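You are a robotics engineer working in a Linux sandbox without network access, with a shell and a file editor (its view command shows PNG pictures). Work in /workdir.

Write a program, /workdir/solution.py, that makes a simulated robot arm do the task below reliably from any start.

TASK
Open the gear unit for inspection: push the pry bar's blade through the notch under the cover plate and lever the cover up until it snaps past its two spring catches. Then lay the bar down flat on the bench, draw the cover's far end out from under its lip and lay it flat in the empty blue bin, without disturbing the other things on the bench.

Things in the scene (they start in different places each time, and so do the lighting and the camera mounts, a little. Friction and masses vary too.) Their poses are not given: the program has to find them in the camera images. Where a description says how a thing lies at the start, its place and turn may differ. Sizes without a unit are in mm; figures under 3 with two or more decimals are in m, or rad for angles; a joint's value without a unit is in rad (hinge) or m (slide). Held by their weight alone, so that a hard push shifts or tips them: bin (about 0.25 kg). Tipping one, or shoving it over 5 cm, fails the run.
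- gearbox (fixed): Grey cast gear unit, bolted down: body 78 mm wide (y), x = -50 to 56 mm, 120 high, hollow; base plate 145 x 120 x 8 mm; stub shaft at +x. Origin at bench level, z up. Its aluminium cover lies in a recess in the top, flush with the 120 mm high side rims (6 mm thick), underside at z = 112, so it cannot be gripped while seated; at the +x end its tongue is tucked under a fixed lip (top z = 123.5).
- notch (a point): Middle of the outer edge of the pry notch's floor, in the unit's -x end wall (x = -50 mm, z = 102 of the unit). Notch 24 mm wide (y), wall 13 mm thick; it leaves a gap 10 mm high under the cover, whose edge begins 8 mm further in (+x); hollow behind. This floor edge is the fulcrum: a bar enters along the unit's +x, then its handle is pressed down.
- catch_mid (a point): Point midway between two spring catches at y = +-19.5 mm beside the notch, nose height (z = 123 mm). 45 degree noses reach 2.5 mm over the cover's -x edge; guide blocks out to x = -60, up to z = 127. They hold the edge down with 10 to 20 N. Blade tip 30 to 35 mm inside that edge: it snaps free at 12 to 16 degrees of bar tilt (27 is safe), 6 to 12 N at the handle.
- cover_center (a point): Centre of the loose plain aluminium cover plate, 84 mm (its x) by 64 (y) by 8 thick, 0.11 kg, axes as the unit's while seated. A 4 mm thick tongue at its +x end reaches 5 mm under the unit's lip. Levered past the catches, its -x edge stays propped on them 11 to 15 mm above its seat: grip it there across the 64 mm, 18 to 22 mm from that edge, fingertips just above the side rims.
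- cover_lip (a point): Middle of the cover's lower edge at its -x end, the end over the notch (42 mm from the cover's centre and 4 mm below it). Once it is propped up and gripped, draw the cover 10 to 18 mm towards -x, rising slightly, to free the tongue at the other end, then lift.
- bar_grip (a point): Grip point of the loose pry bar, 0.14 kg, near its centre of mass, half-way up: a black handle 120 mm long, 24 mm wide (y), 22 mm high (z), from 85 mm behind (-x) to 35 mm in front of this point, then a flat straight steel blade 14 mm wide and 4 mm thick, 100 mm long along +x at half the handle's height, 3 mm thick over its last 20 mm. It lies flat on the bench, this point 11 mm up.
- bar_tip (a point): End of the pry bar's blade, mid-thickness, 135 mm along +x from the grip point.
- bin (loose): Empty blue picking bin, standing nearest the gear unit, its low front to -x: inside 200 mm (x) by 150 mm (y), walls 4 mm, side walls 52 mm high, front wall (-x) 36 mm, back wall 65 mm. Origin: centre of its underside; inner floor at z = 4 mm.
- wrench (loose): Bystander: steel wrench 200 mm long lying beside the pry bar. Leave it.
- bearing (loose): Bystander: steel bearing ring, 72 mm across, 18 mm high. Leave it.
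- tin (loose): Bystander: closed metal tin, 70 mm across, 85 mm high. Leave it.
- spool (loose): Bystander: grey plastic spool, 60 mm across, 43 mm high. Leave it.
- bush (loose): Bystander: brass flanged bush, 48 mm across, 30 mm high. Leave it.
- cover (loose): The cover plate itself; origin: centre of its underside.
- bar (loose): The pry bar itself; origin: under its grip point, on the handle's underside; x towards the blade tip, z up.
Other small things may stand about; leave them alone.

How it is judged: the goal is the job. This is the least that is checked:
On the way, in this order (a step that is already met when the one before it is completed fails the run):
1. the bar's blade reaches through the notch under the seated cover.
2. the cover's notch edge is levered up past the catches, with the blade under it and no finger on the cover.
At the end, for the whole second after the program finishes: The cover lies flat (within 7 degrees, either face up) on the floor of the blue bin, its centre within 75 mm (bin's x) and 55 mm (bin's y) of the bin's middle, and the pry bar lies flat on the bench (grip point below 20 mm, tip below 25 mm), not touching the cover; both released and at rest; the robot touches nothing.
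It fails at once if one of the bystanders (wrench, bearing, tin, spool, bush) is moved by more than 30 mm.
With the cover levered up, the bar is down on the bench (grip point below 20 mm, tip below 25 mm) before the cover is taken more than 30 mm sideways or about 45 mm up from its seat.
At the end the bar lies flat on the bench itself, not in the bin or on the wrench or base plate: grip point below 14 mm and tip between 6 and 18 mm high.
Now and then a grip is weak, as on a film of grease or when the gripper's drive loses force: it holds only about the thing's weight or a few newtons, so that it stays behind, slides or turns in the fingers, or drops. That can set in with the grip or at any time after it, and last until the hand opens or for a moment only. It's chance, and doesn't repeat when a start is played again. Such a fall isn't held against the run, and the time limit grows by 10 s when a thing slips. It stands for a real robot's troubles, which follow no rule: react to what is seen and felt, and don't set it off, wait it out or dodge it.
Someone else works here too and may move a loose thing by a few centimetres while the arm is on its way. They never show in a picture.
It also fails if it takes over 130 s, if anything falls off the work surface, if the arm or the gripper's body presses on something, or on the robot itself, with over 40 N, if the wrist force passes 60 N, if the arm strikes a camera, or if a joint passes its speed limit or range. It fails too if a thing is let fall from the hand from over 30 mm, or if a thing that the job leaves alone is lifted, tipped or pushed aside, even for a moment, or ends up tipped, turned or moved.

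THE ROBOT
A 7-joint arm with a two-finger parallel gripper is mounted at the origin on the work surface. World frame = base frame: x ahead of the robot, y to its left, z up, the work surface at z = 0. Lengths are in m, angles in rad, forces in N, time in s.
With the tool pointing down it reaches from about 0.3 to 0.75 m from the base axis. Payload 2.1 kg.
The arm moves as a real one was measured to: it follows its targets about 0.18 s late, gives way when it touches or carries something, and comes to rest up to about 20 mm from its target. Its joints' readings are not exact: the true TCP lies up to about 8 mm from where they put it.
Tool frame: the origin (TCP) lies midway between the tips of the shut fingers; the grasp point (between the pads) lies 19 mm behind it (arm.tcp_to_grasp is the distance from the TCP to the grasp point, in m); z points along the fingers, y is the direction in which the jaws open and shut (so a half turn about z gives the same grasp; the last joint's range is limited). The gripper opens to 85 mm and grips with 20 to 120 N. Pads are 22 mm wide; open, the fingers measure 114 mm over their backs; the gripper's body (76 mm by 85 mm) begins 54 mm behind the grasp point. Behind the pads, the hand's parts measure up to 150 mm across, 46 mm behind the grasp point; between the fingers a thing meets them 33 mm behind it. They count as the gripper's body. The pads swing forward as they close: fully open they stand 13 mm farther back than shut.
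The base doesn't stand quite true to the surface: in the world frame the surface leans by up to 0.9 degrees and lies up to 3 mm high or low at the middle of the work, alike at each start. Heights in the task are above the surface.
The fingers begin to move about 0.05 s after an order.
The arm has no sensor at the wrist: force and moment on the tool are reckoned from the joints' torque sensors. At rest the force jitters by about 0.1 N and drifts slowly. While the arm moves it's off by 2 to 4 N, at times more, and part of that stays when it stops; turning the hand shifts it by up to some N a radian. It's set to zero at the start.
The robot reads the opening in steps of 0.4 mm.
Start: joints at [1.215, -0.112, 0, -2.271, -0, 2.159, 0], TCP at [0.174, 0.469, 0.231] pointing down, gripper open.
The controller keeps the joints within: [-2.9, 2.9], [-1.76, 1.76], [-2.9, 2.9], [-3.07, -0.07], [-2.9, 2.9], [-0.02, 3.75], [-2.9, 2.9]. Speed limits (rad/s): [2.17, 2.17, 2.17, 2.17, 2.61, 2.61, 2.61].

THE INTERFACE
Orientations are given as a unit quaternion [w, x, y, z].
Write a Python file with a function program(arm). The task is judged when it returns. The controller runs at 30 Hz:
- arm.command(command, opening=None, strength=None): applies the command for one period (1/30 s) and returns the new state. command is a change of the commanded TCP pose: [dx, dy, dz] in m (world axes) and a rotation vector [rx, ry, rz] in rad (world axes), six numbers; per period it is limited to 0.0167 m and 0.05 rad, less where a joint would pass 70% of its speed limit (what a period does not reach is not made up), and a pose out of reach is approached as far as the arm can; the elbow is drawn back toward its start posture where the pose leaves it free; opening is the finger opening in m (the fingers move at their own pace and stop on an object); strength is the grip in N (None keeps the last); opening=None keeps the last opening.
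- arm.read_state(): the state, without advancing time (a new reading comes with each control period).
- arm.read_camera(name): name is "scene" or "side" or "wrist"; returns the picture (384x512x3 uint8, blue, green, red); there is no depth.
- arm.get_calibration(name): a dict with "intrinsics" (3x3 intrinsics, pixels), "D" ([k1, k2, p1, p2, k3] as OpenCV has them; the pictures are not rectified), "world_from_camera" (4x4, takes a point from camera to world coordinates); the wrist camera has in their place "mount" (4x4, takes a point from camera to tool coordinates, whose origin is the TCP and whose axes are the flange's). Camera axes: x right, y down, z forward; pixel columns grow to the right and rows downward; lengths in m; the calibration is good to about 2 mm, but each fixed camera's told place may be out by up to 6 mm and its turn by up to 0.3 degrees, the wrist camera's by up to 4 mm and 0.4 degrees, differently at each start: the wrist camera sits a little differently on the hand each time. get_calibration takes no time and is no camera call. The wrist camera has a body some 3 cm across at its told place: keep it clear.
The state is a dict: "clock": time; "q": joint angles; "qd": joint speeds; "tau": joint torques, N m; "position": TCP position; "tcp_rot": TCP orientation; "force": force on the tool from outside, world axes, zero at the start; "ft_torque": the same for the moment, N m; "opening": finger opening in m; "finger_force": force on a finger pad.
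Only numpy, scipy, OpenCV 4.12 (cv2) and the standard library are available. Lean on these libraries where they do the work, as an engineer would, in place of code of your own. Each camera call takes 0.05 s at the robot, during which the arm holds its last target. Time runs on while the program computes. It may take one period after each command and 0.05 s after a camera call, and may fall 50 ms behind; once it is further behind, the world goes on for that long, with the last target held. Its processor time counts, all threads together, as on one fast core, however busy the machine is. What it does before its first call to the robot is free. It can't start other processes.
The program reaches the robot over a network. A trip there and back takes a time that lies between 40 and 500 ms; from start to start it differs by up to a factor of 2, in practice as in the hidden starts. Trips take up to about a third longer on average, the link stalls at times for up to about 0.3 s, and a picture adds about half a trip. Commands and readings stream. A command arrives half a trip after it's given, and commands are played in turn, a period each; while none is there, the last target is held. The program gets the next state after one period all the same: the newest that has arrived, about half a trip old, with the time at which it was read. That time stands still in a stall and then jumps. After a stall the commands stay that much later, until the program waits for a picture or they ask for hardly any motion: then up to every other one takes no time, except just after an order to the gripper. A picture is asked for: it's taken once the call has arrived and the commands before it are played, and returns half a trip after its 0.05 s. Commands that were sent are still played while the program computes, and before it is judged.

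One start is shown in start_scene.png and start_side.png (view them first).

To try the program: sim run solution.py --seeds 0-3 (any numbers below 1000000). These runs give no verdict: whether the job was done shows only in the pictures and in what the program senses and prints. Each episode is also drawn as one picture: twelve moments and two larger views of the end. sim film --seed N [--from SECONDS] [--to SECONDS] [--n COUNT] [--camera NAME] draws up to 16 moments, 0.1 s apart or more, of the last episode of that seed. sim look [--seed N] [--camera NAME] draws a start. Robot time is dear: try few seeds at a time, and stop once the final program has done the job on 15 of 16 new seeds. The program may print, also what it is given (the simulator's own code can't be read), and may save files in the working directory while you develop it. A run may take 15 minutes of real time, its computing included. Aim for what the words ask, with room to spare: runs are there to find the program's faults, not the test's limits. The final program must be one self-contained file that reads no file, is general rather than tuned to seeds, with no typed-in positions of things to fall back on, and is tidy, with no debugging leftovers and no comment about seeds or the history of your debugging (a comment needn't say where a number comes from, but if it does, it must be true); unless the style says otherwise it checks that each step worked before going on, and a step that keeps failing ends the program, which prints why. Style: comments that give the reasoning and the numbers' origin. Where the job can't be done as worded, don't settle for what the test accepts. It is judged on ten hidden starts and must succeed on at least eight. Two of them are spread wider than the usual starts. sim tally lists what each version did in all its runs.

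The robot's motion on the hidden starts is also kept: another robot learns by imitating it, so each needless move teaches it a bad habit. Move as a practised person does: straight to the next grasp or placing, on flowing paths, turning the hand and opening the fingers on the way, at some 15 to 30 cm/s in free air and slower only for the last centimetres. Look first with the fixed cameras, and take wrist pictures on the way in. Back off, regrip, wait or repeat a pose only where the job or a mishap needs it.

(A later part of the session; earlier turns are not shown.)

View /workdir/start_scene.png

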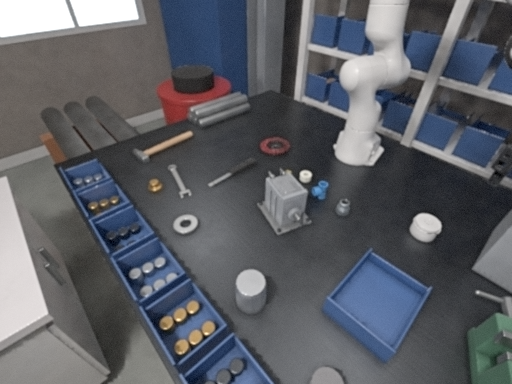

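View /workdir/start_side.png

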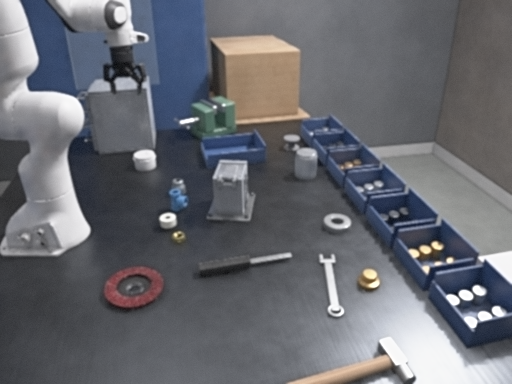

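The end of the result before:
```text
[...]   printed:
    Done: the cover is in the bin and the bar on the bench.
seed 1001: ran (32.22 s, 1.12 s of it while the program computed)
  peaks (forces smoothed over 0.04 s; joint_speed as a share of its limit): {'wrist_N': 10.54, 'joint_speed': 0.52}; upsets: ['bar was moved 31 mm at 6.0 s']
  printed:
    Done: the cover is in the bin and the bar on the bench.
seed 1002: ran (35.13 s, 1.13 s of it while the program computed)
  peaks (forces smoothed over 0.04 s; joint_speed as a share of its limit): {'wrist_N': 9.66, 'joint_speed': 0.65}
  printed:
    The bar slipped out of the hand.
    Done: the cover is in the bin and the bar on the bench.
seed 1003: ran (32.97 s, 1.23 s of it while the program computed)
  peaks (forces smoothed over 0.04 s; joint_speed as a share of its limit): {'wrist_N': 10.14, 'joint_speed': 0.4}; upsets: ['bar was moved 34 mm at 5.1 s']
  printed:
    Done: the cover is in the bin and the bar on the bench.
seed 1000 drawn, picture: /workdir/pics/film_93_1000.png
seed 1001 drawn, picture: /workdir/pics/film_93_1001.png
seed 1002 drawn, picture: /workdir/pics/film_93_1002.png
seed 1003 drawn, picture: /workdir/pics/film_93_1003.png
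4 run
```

```bash
cd /workdir; cat > ends.py <<'E'
import cv2,glob,sys,numpy as np
ims=[]
for s in sys.argv[1:]:
    f=sorted(glob.glob('pics/film_*_%s.png'%s),key=lambda n:int(n.split('_')[1]))[-1];im=cv2.imread(f)
    a=im[675:];first=cv2.resize(im[:225,:300],(600,450));last=cv2.resize(im[450:675,900:],(600,450))
    r=np.hstack([first,last,a]);cv2.putText(r,s,(200,30),0,1,(0,255,255),2);ims.append(cv2.resize(r,None,fx=.8,fy=.8,interpolation=3))
cv2.imwrite('o.png',np.vstack(ims))
E
python3 ends.py 1000 1001 1002 1003; wc -l solution.py
```

View /workdir/o.png

```text
1544 solution.py
```

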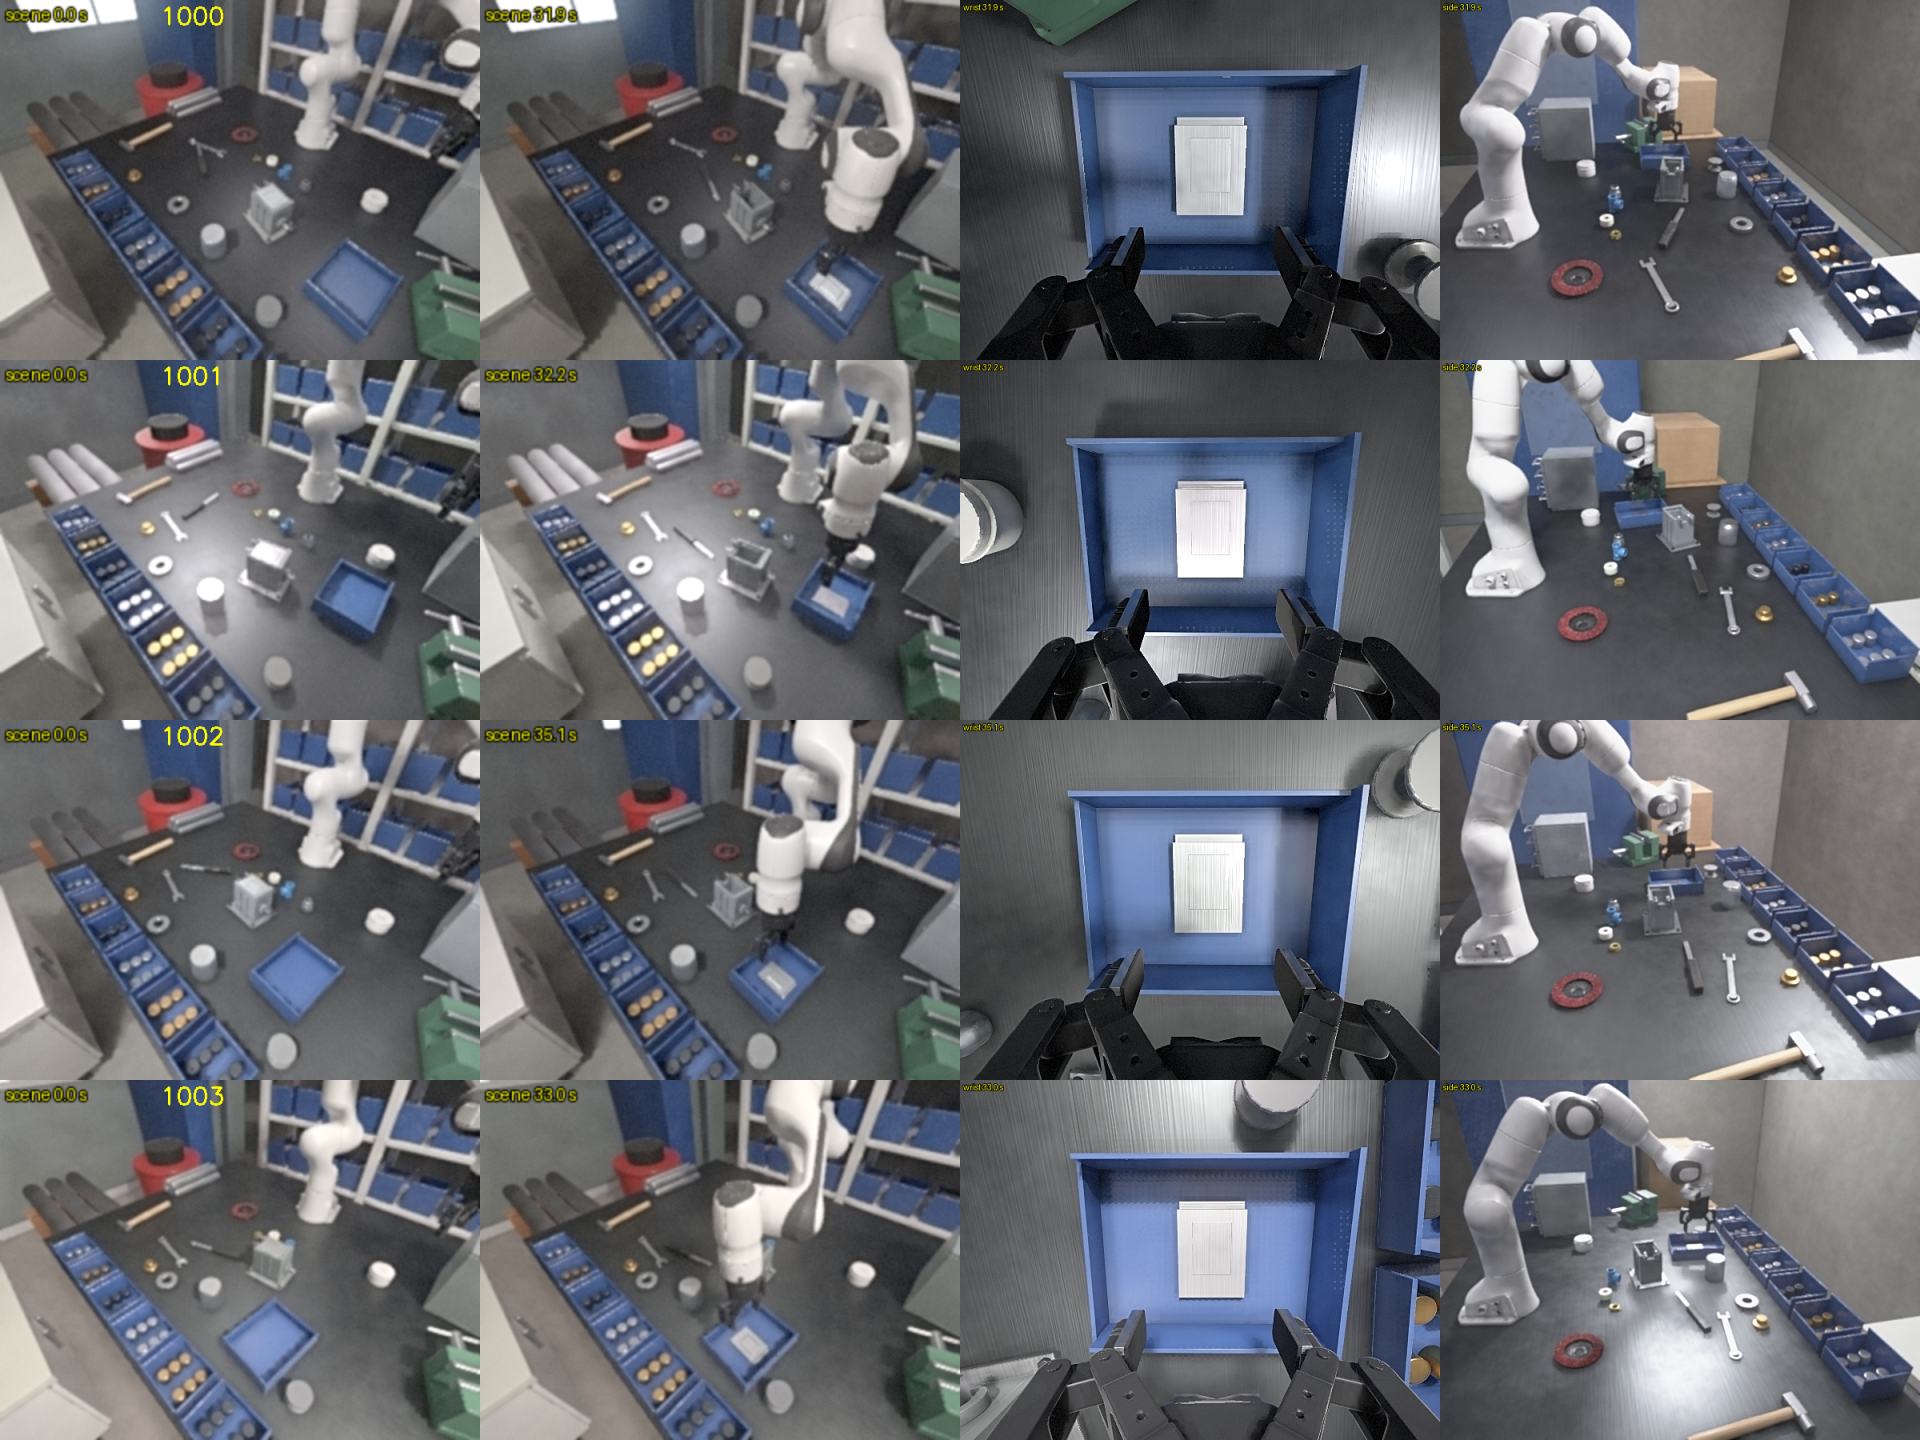

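```bash
cd /workdir; sim run solution.py --seeds 1004-1007 | grep -v drawn; python3 ends.py 1004 1005 1006 1007
```

View /workdir/o.png

```text
seed 1004: ran (30.74 s, 1.09 s of it while the program computed)
  peaks (forces smoothed over 0.04 s; joint_speed as a share of its limit): {'wrist_N': 11.71, 'joint_speed': 0.46}; upsets: ['bar was moved 32 mm at 5.0 s']
  printed:
    Done: the cover is in the bin and the bar on the bench.
seed 1005: ran (28.67 s, 1.02 s of it while the program computed)
  peaks (forces smoothed over 0.04 s; joint_speed as a share of its limit): {'wrist_N': 10.47, 'joint_speed': 0.32}
  printed:
    Done: the cover is in the bin and the bar on the bench.
seed 1006: ran (29.42 s, 1.04 s of it while the program computed)
  peaks (forces smoothed over 0.04 s; joint_speed as a share of its limit): {'wrist_N': 12.29, 'joint_speed': 0.64}; upsets: ['bar was moved 27 mm at 5.0 s']
  printed:
    Done: the cover is in the bin and the bar on the bench.
seed 1007: ran (31.19 s, 1.03 s of it while the program computed)
  peaks (forces smoothed over 0.04 s; joint_speed as a share of its limit): {'wrist_N': 12.65, 'joint_speed': 0.4}; upsets: ['bar was moved 19 mm at 5.0 s']
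  printed:
    Done: the cover is in the bin and the bar on the bench.
4 run
```

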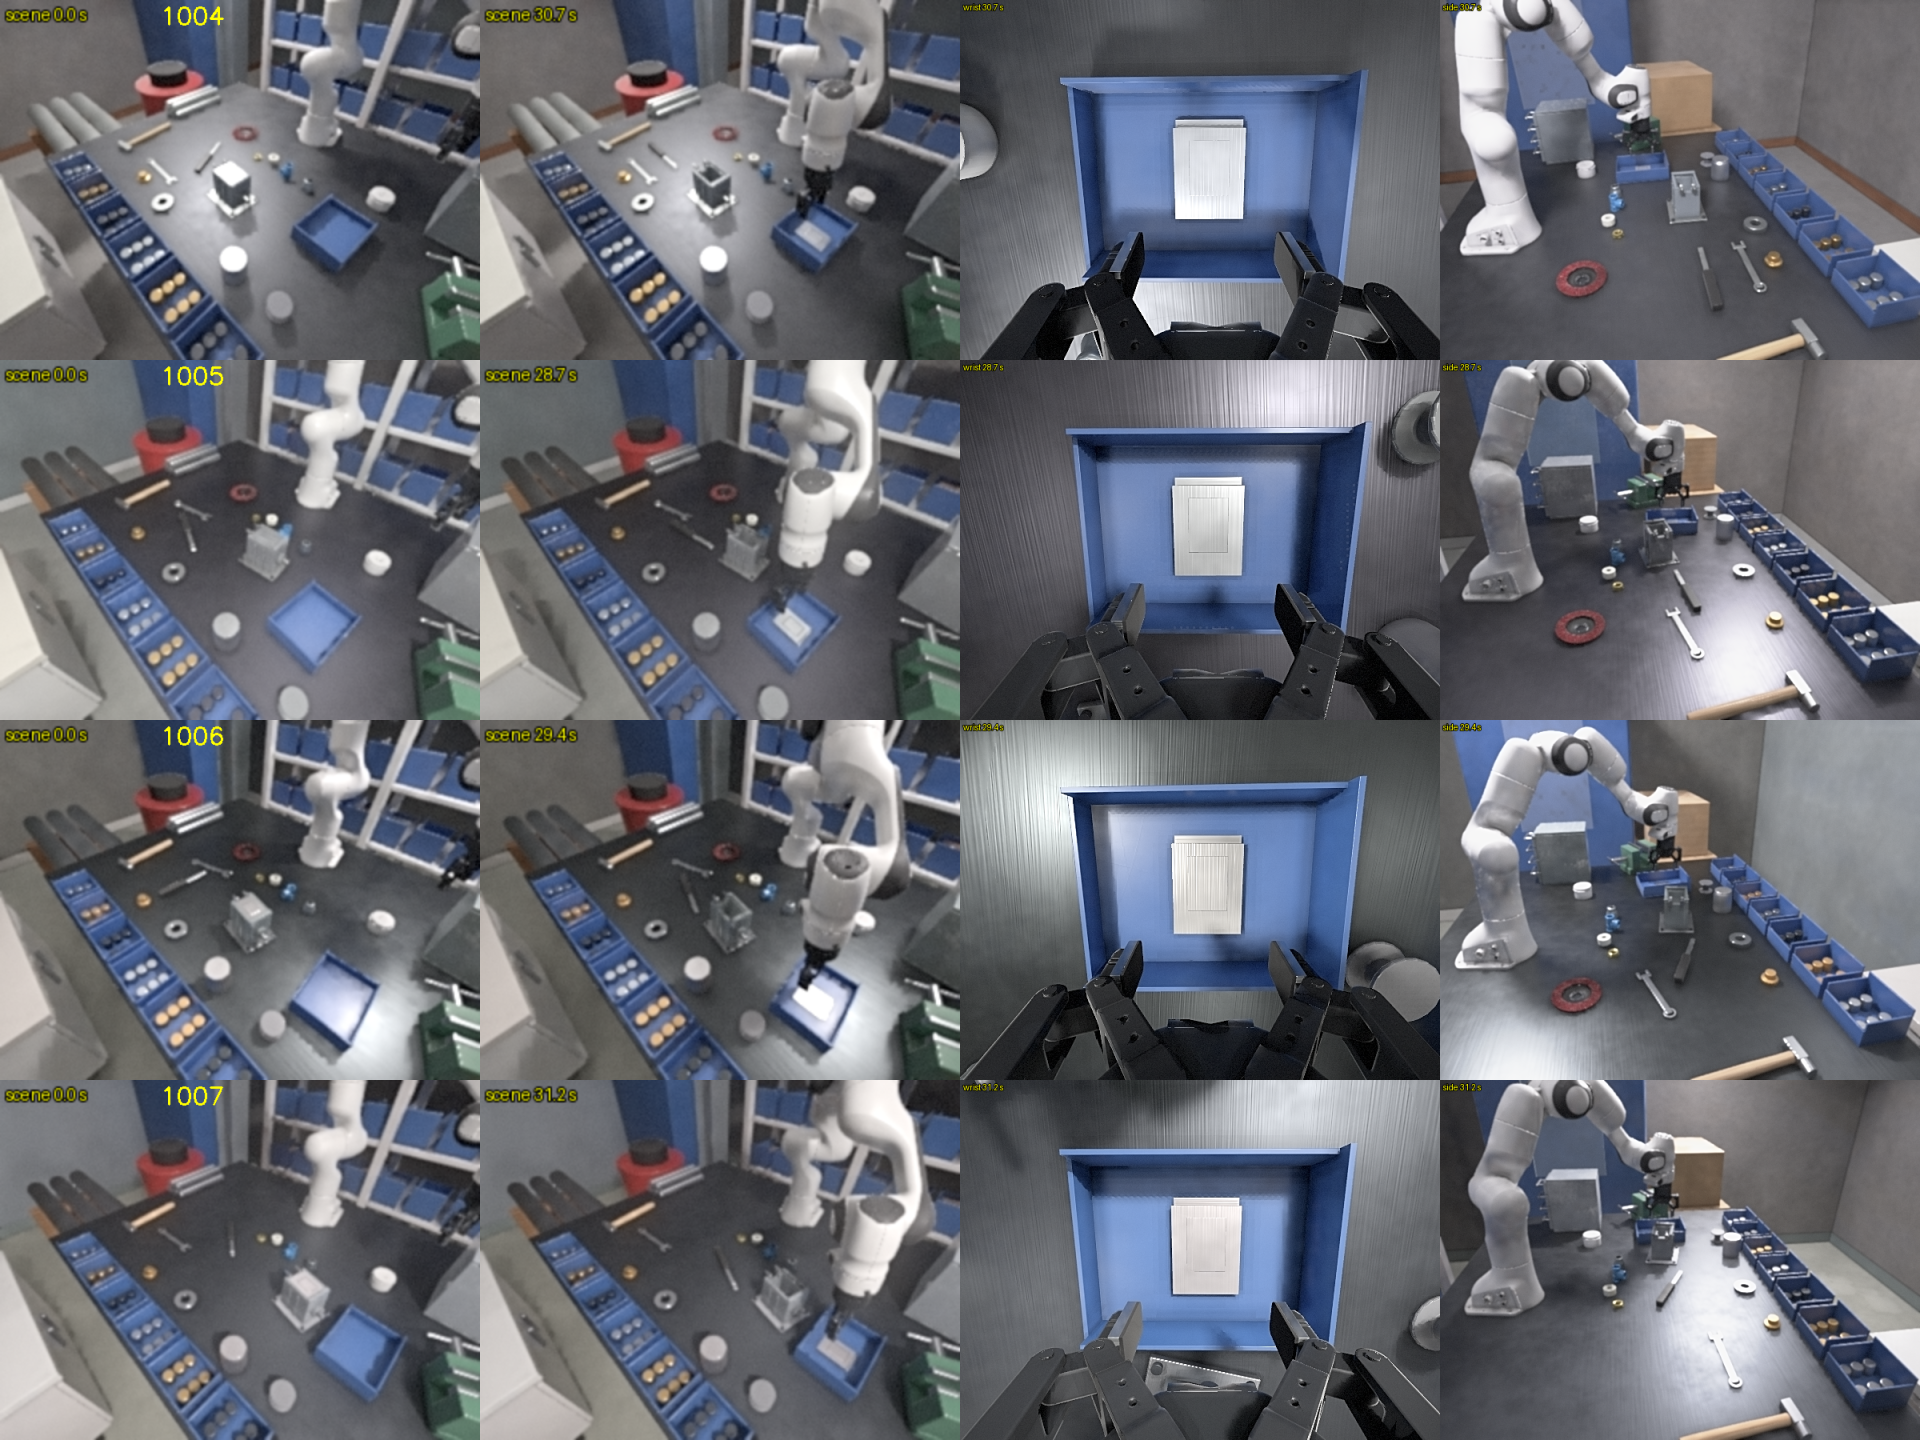

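```bash
cd /workdir; sim run solution.py --seeds 1008-1011 | grep -v drawn; python3 ends.py 1008 1009 1010 1011
```

View /workdir/o.png

```text
seed 1008: ran (31.05 s, 1.05 s of it while the program computed)
  peaks (forces smoothed over 0.04 s; joint_speed as a share of its limit): {'wrist_N': 12.77, 'joint_speed': 0.53}; upsets: ['bar was moved 19 mm at 5.5 s']
  printed:
    Done: the cover is in the bin and the bar on the bench.
seed 1009: ran (32.52 s, 0.99 s of it while the program computed)
  peaks (forces smoothed over 0.04 s; joint_speed as a share of its limit): {'wrist_N': 9.4, 'joint_speed': 0.48}; upsets: ['bar was moved 32 mm at 5.5 s']
  printed:
    Done: the cover is in the bin and the bar on the bench.
seed 1010: ran (31.09 s, 1.13 s of it while the program computed)
  peaks (forces smoothed over 0.04 s; joint_speed as a share of its limit): {'wrist_N': 9.15, 'joint_speed': 0.53}
  printed:
    Done: the cover is in the bin and the bar on the bench.
seed 1011: ran (32.75 s, 1.02 s of it while the program computed)
  peaks (forces smoothed over 0.04 s; joint_speed as a share of its limit): {'wrist_N': 16.57, 'joint_speed': 0.37}; upsets: ['bar was moved 32 mm at 6.1 s']
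  printed:
    Done: the cover is in the bin and the bar on the bench.
4 run
```

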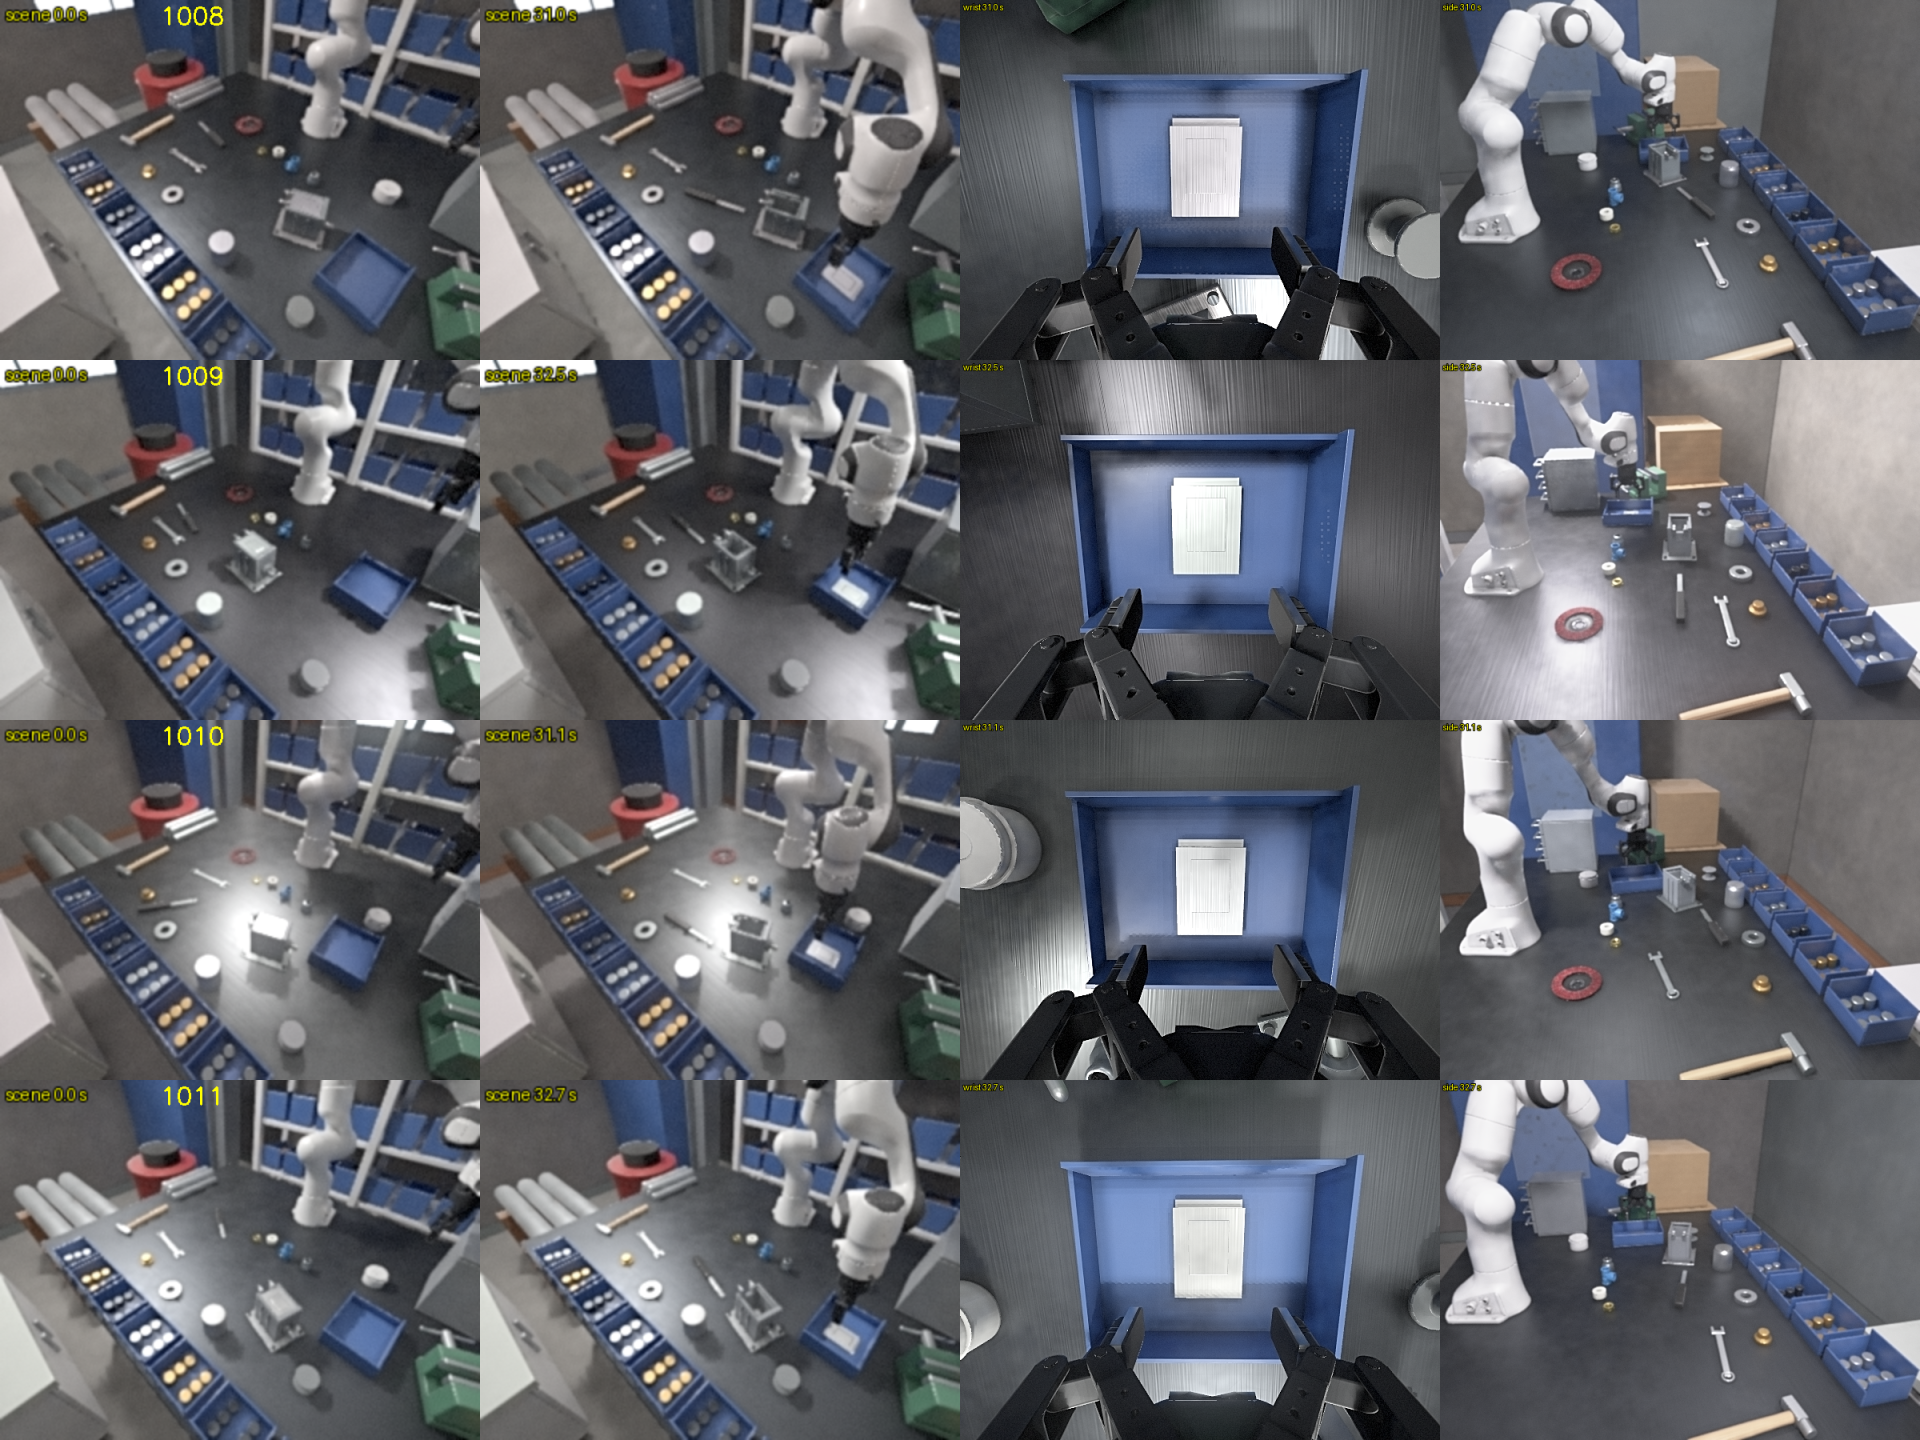

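```bash
cd /workdir; sim run solution.py --seeds 1012-1015 | grep -v drawn; python3 ends.py 1012 1013 1014 1015; sim tally | tail -50
```

View /workdir/o.png

```text
seed 1012: ran (32.34 s, 1.07 s of it while the program computed)
  peaks (forces smoothed over 0.04 s; joint_speed as a share of its limit): {'wrist_N': 11.15, 'joint_speed': 0.52}
  printed:
    Done: the cover is in the bin and the bar on the bench.
seed 1013: ran (31.32 s, 0.97 s of it while the program computed)
  peaks (forces smoothed over 0.04 s; joint_speed as a share of its limit): {'wrist_N': 9.05, 'joint_speed': 0.54}; upsets: ['bar was moved 30 mm at 5.6 s']
  printed:
    Done: the cover is in the bin and the bar on the bench.
seed 1014: ran (29.25 s, 1.03 s of it while the program computed)
  peaks (forces smoothed over 0.04 s; joint_speed as a share of its limit): {'wrist_N': 10.82, 'joint_speed': 0.5}
  printed:
    Done: the cover is in the bin and the bar on the bench.
seed 1015: ran (30.25 s, 1.01 s of it while the program computed)
  peaks (forces smoothed over 0.04 s; joint_speed as a share of its limit): {'wrist_N': 13.69, 'joint_speed': 0.42}; upsets: ['bar was moved 29 mm at 5.1 s']
  printed:
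    Done: the cover is in the bin and the bar on the bench.
4 run
versions 1-20: 78 runs
version 21, devrun.py: 1 runs, on seeds 17; peak wrist force 32 N, highest fall 8 mm, largest shift of a thing to be left alone 0 mm
version 22, devrun.py: 1 runs, on seeds 18; peak wrist force 19 N, highest fall 73 mm, largest shift of a thing to be left alone 0 mm
version 23, devrun.py: 1 runs, on seeds 17; peak wrist force 12 N, highest fall 7 mm, largest shift of a thing to be left alone 0 mm
version 24, devrun.py: 1 runs, on seeds 19; peak wrist force 25 N, highest fall 0 mm, largest shift of a thing to be left alone 0 mm
version 25, devrun.py: 1 runs, on seeds 20; peak wrist force 11 N, highest fall 4 mm, largest shift of a thing to be left alone 0 mm
version 26, devrun.py: 1 runs, on seeds 21; peak wrist force 19 N, highest fall 12 mm, largest shift of a thing to be left alone 0 mm
version 27, devrun.py: 1 runs, on seeds 22; peak wrist force 20 N, highest fall 0 mm, largest shift of a thing to be left alone 0 mm
version 28, devrun.py: 1 runs, on seeds 21; peak wrist force 9 N, highest fall 0 mm, largest shift of a thing to be left alone 0 mm
version 29, devrun.py: 1 runs, on seeds 23; peak wrist force 9 N, highest fall 1 mm, largest shift of a thing to be left alone 0 mm
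version 30, devrun.py: 1 runs, on seeds 23; peak wrist force 9 N, highest fall 2 mm, largest shift of a thing to be left alone 0 mm
version 31, devrun.py: 1 runs, on seeds 24; peak wrist force 26 N, highest fall 0 mm, largest shift of a thing to be left alone 0 mm
version 32, solution.py as it stands: 16 runs, on seeds 1000-1015; peak wrist force 17 N, highest fall 1 mm, largest shift of a thing to be left alone 0 mm
```

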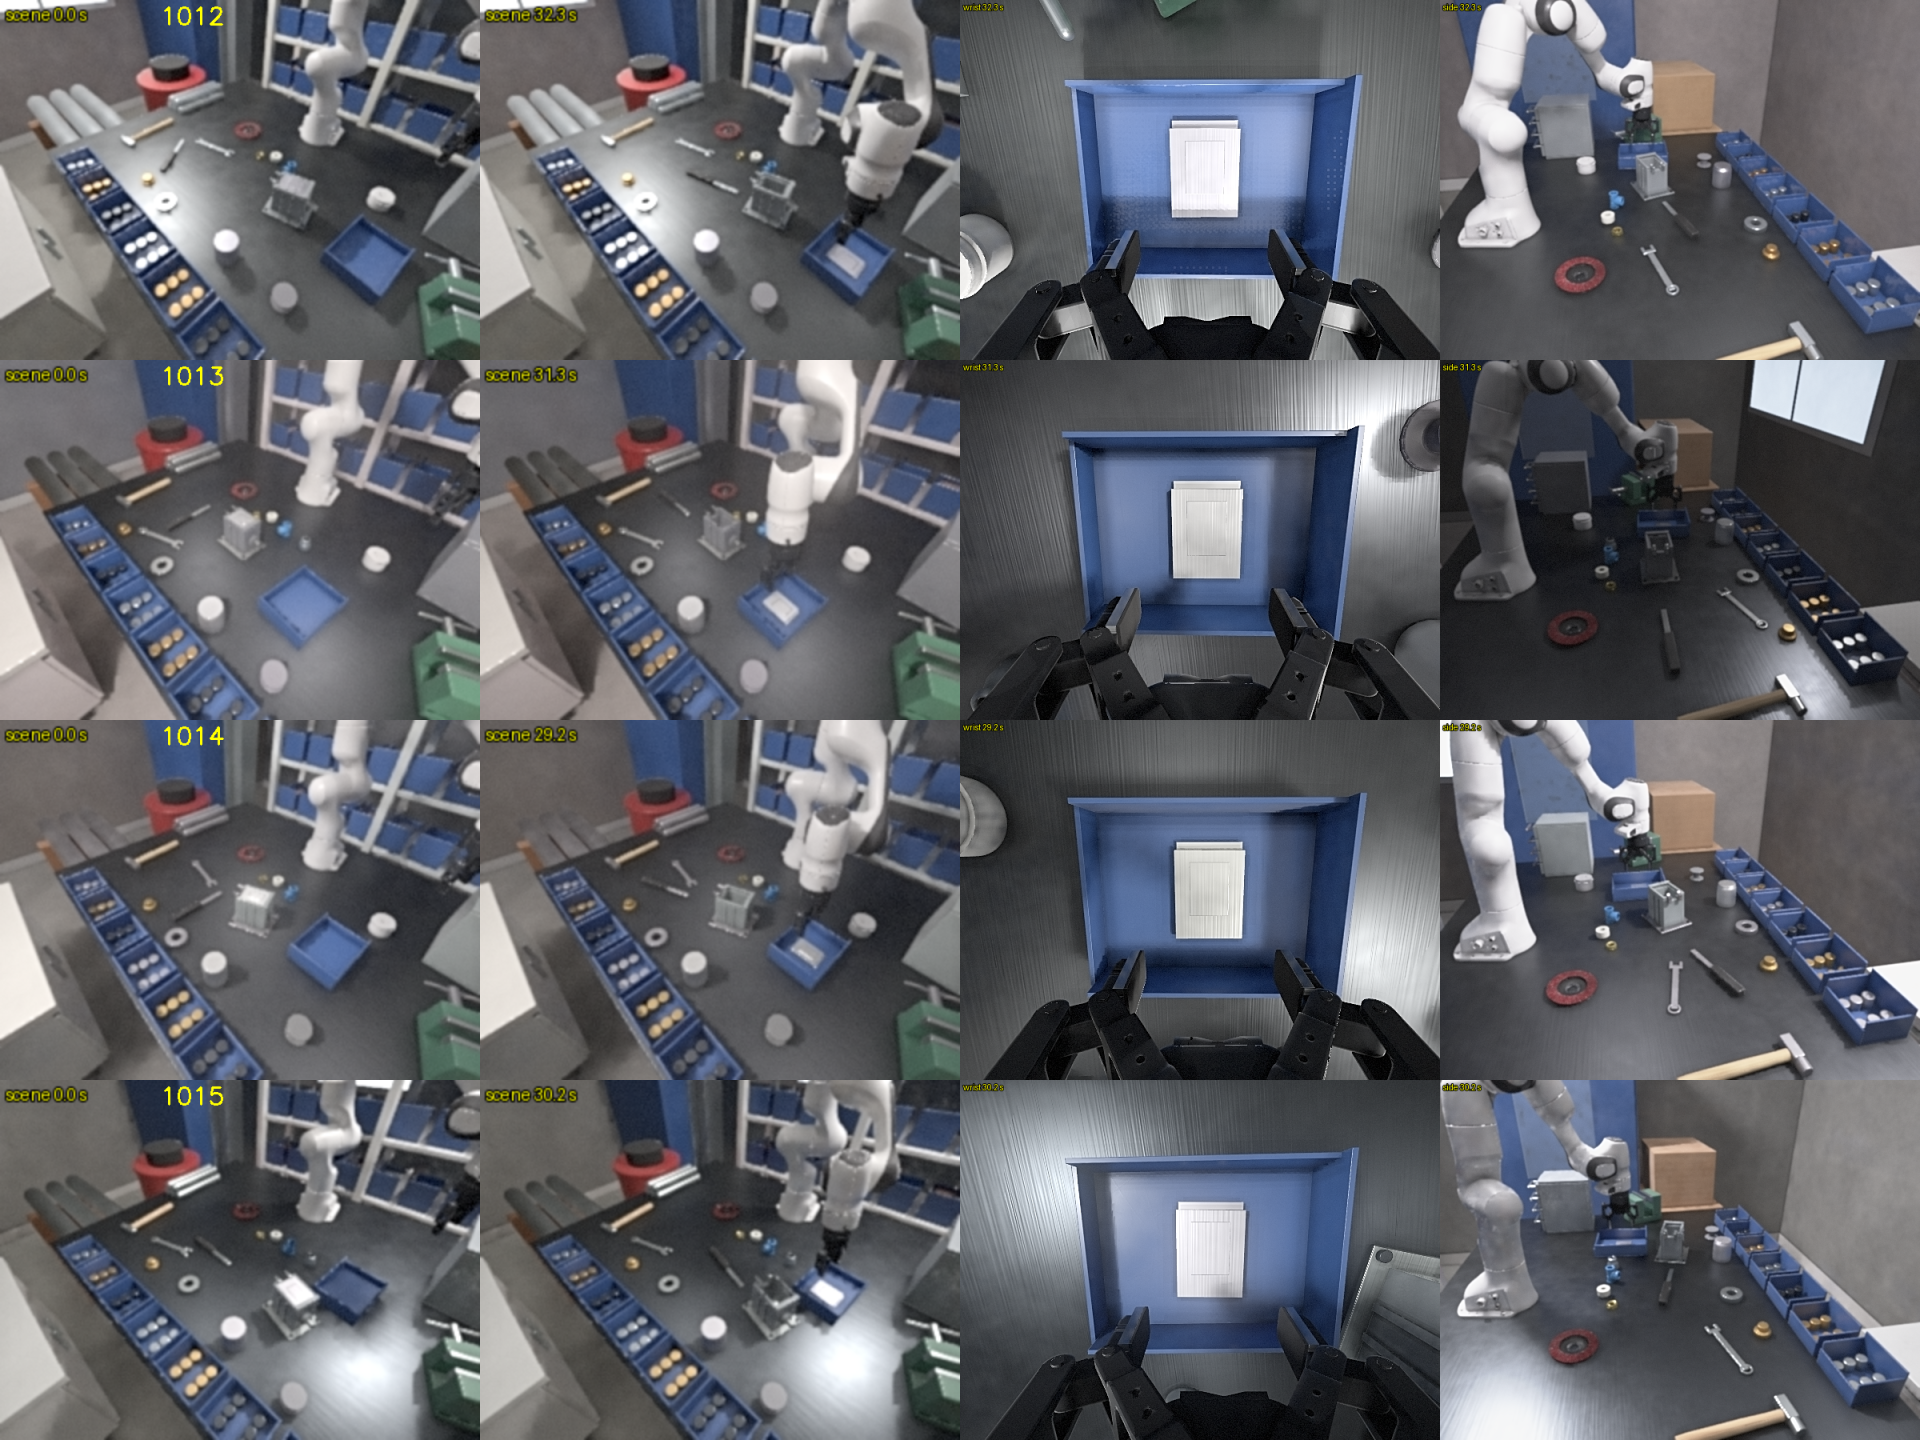

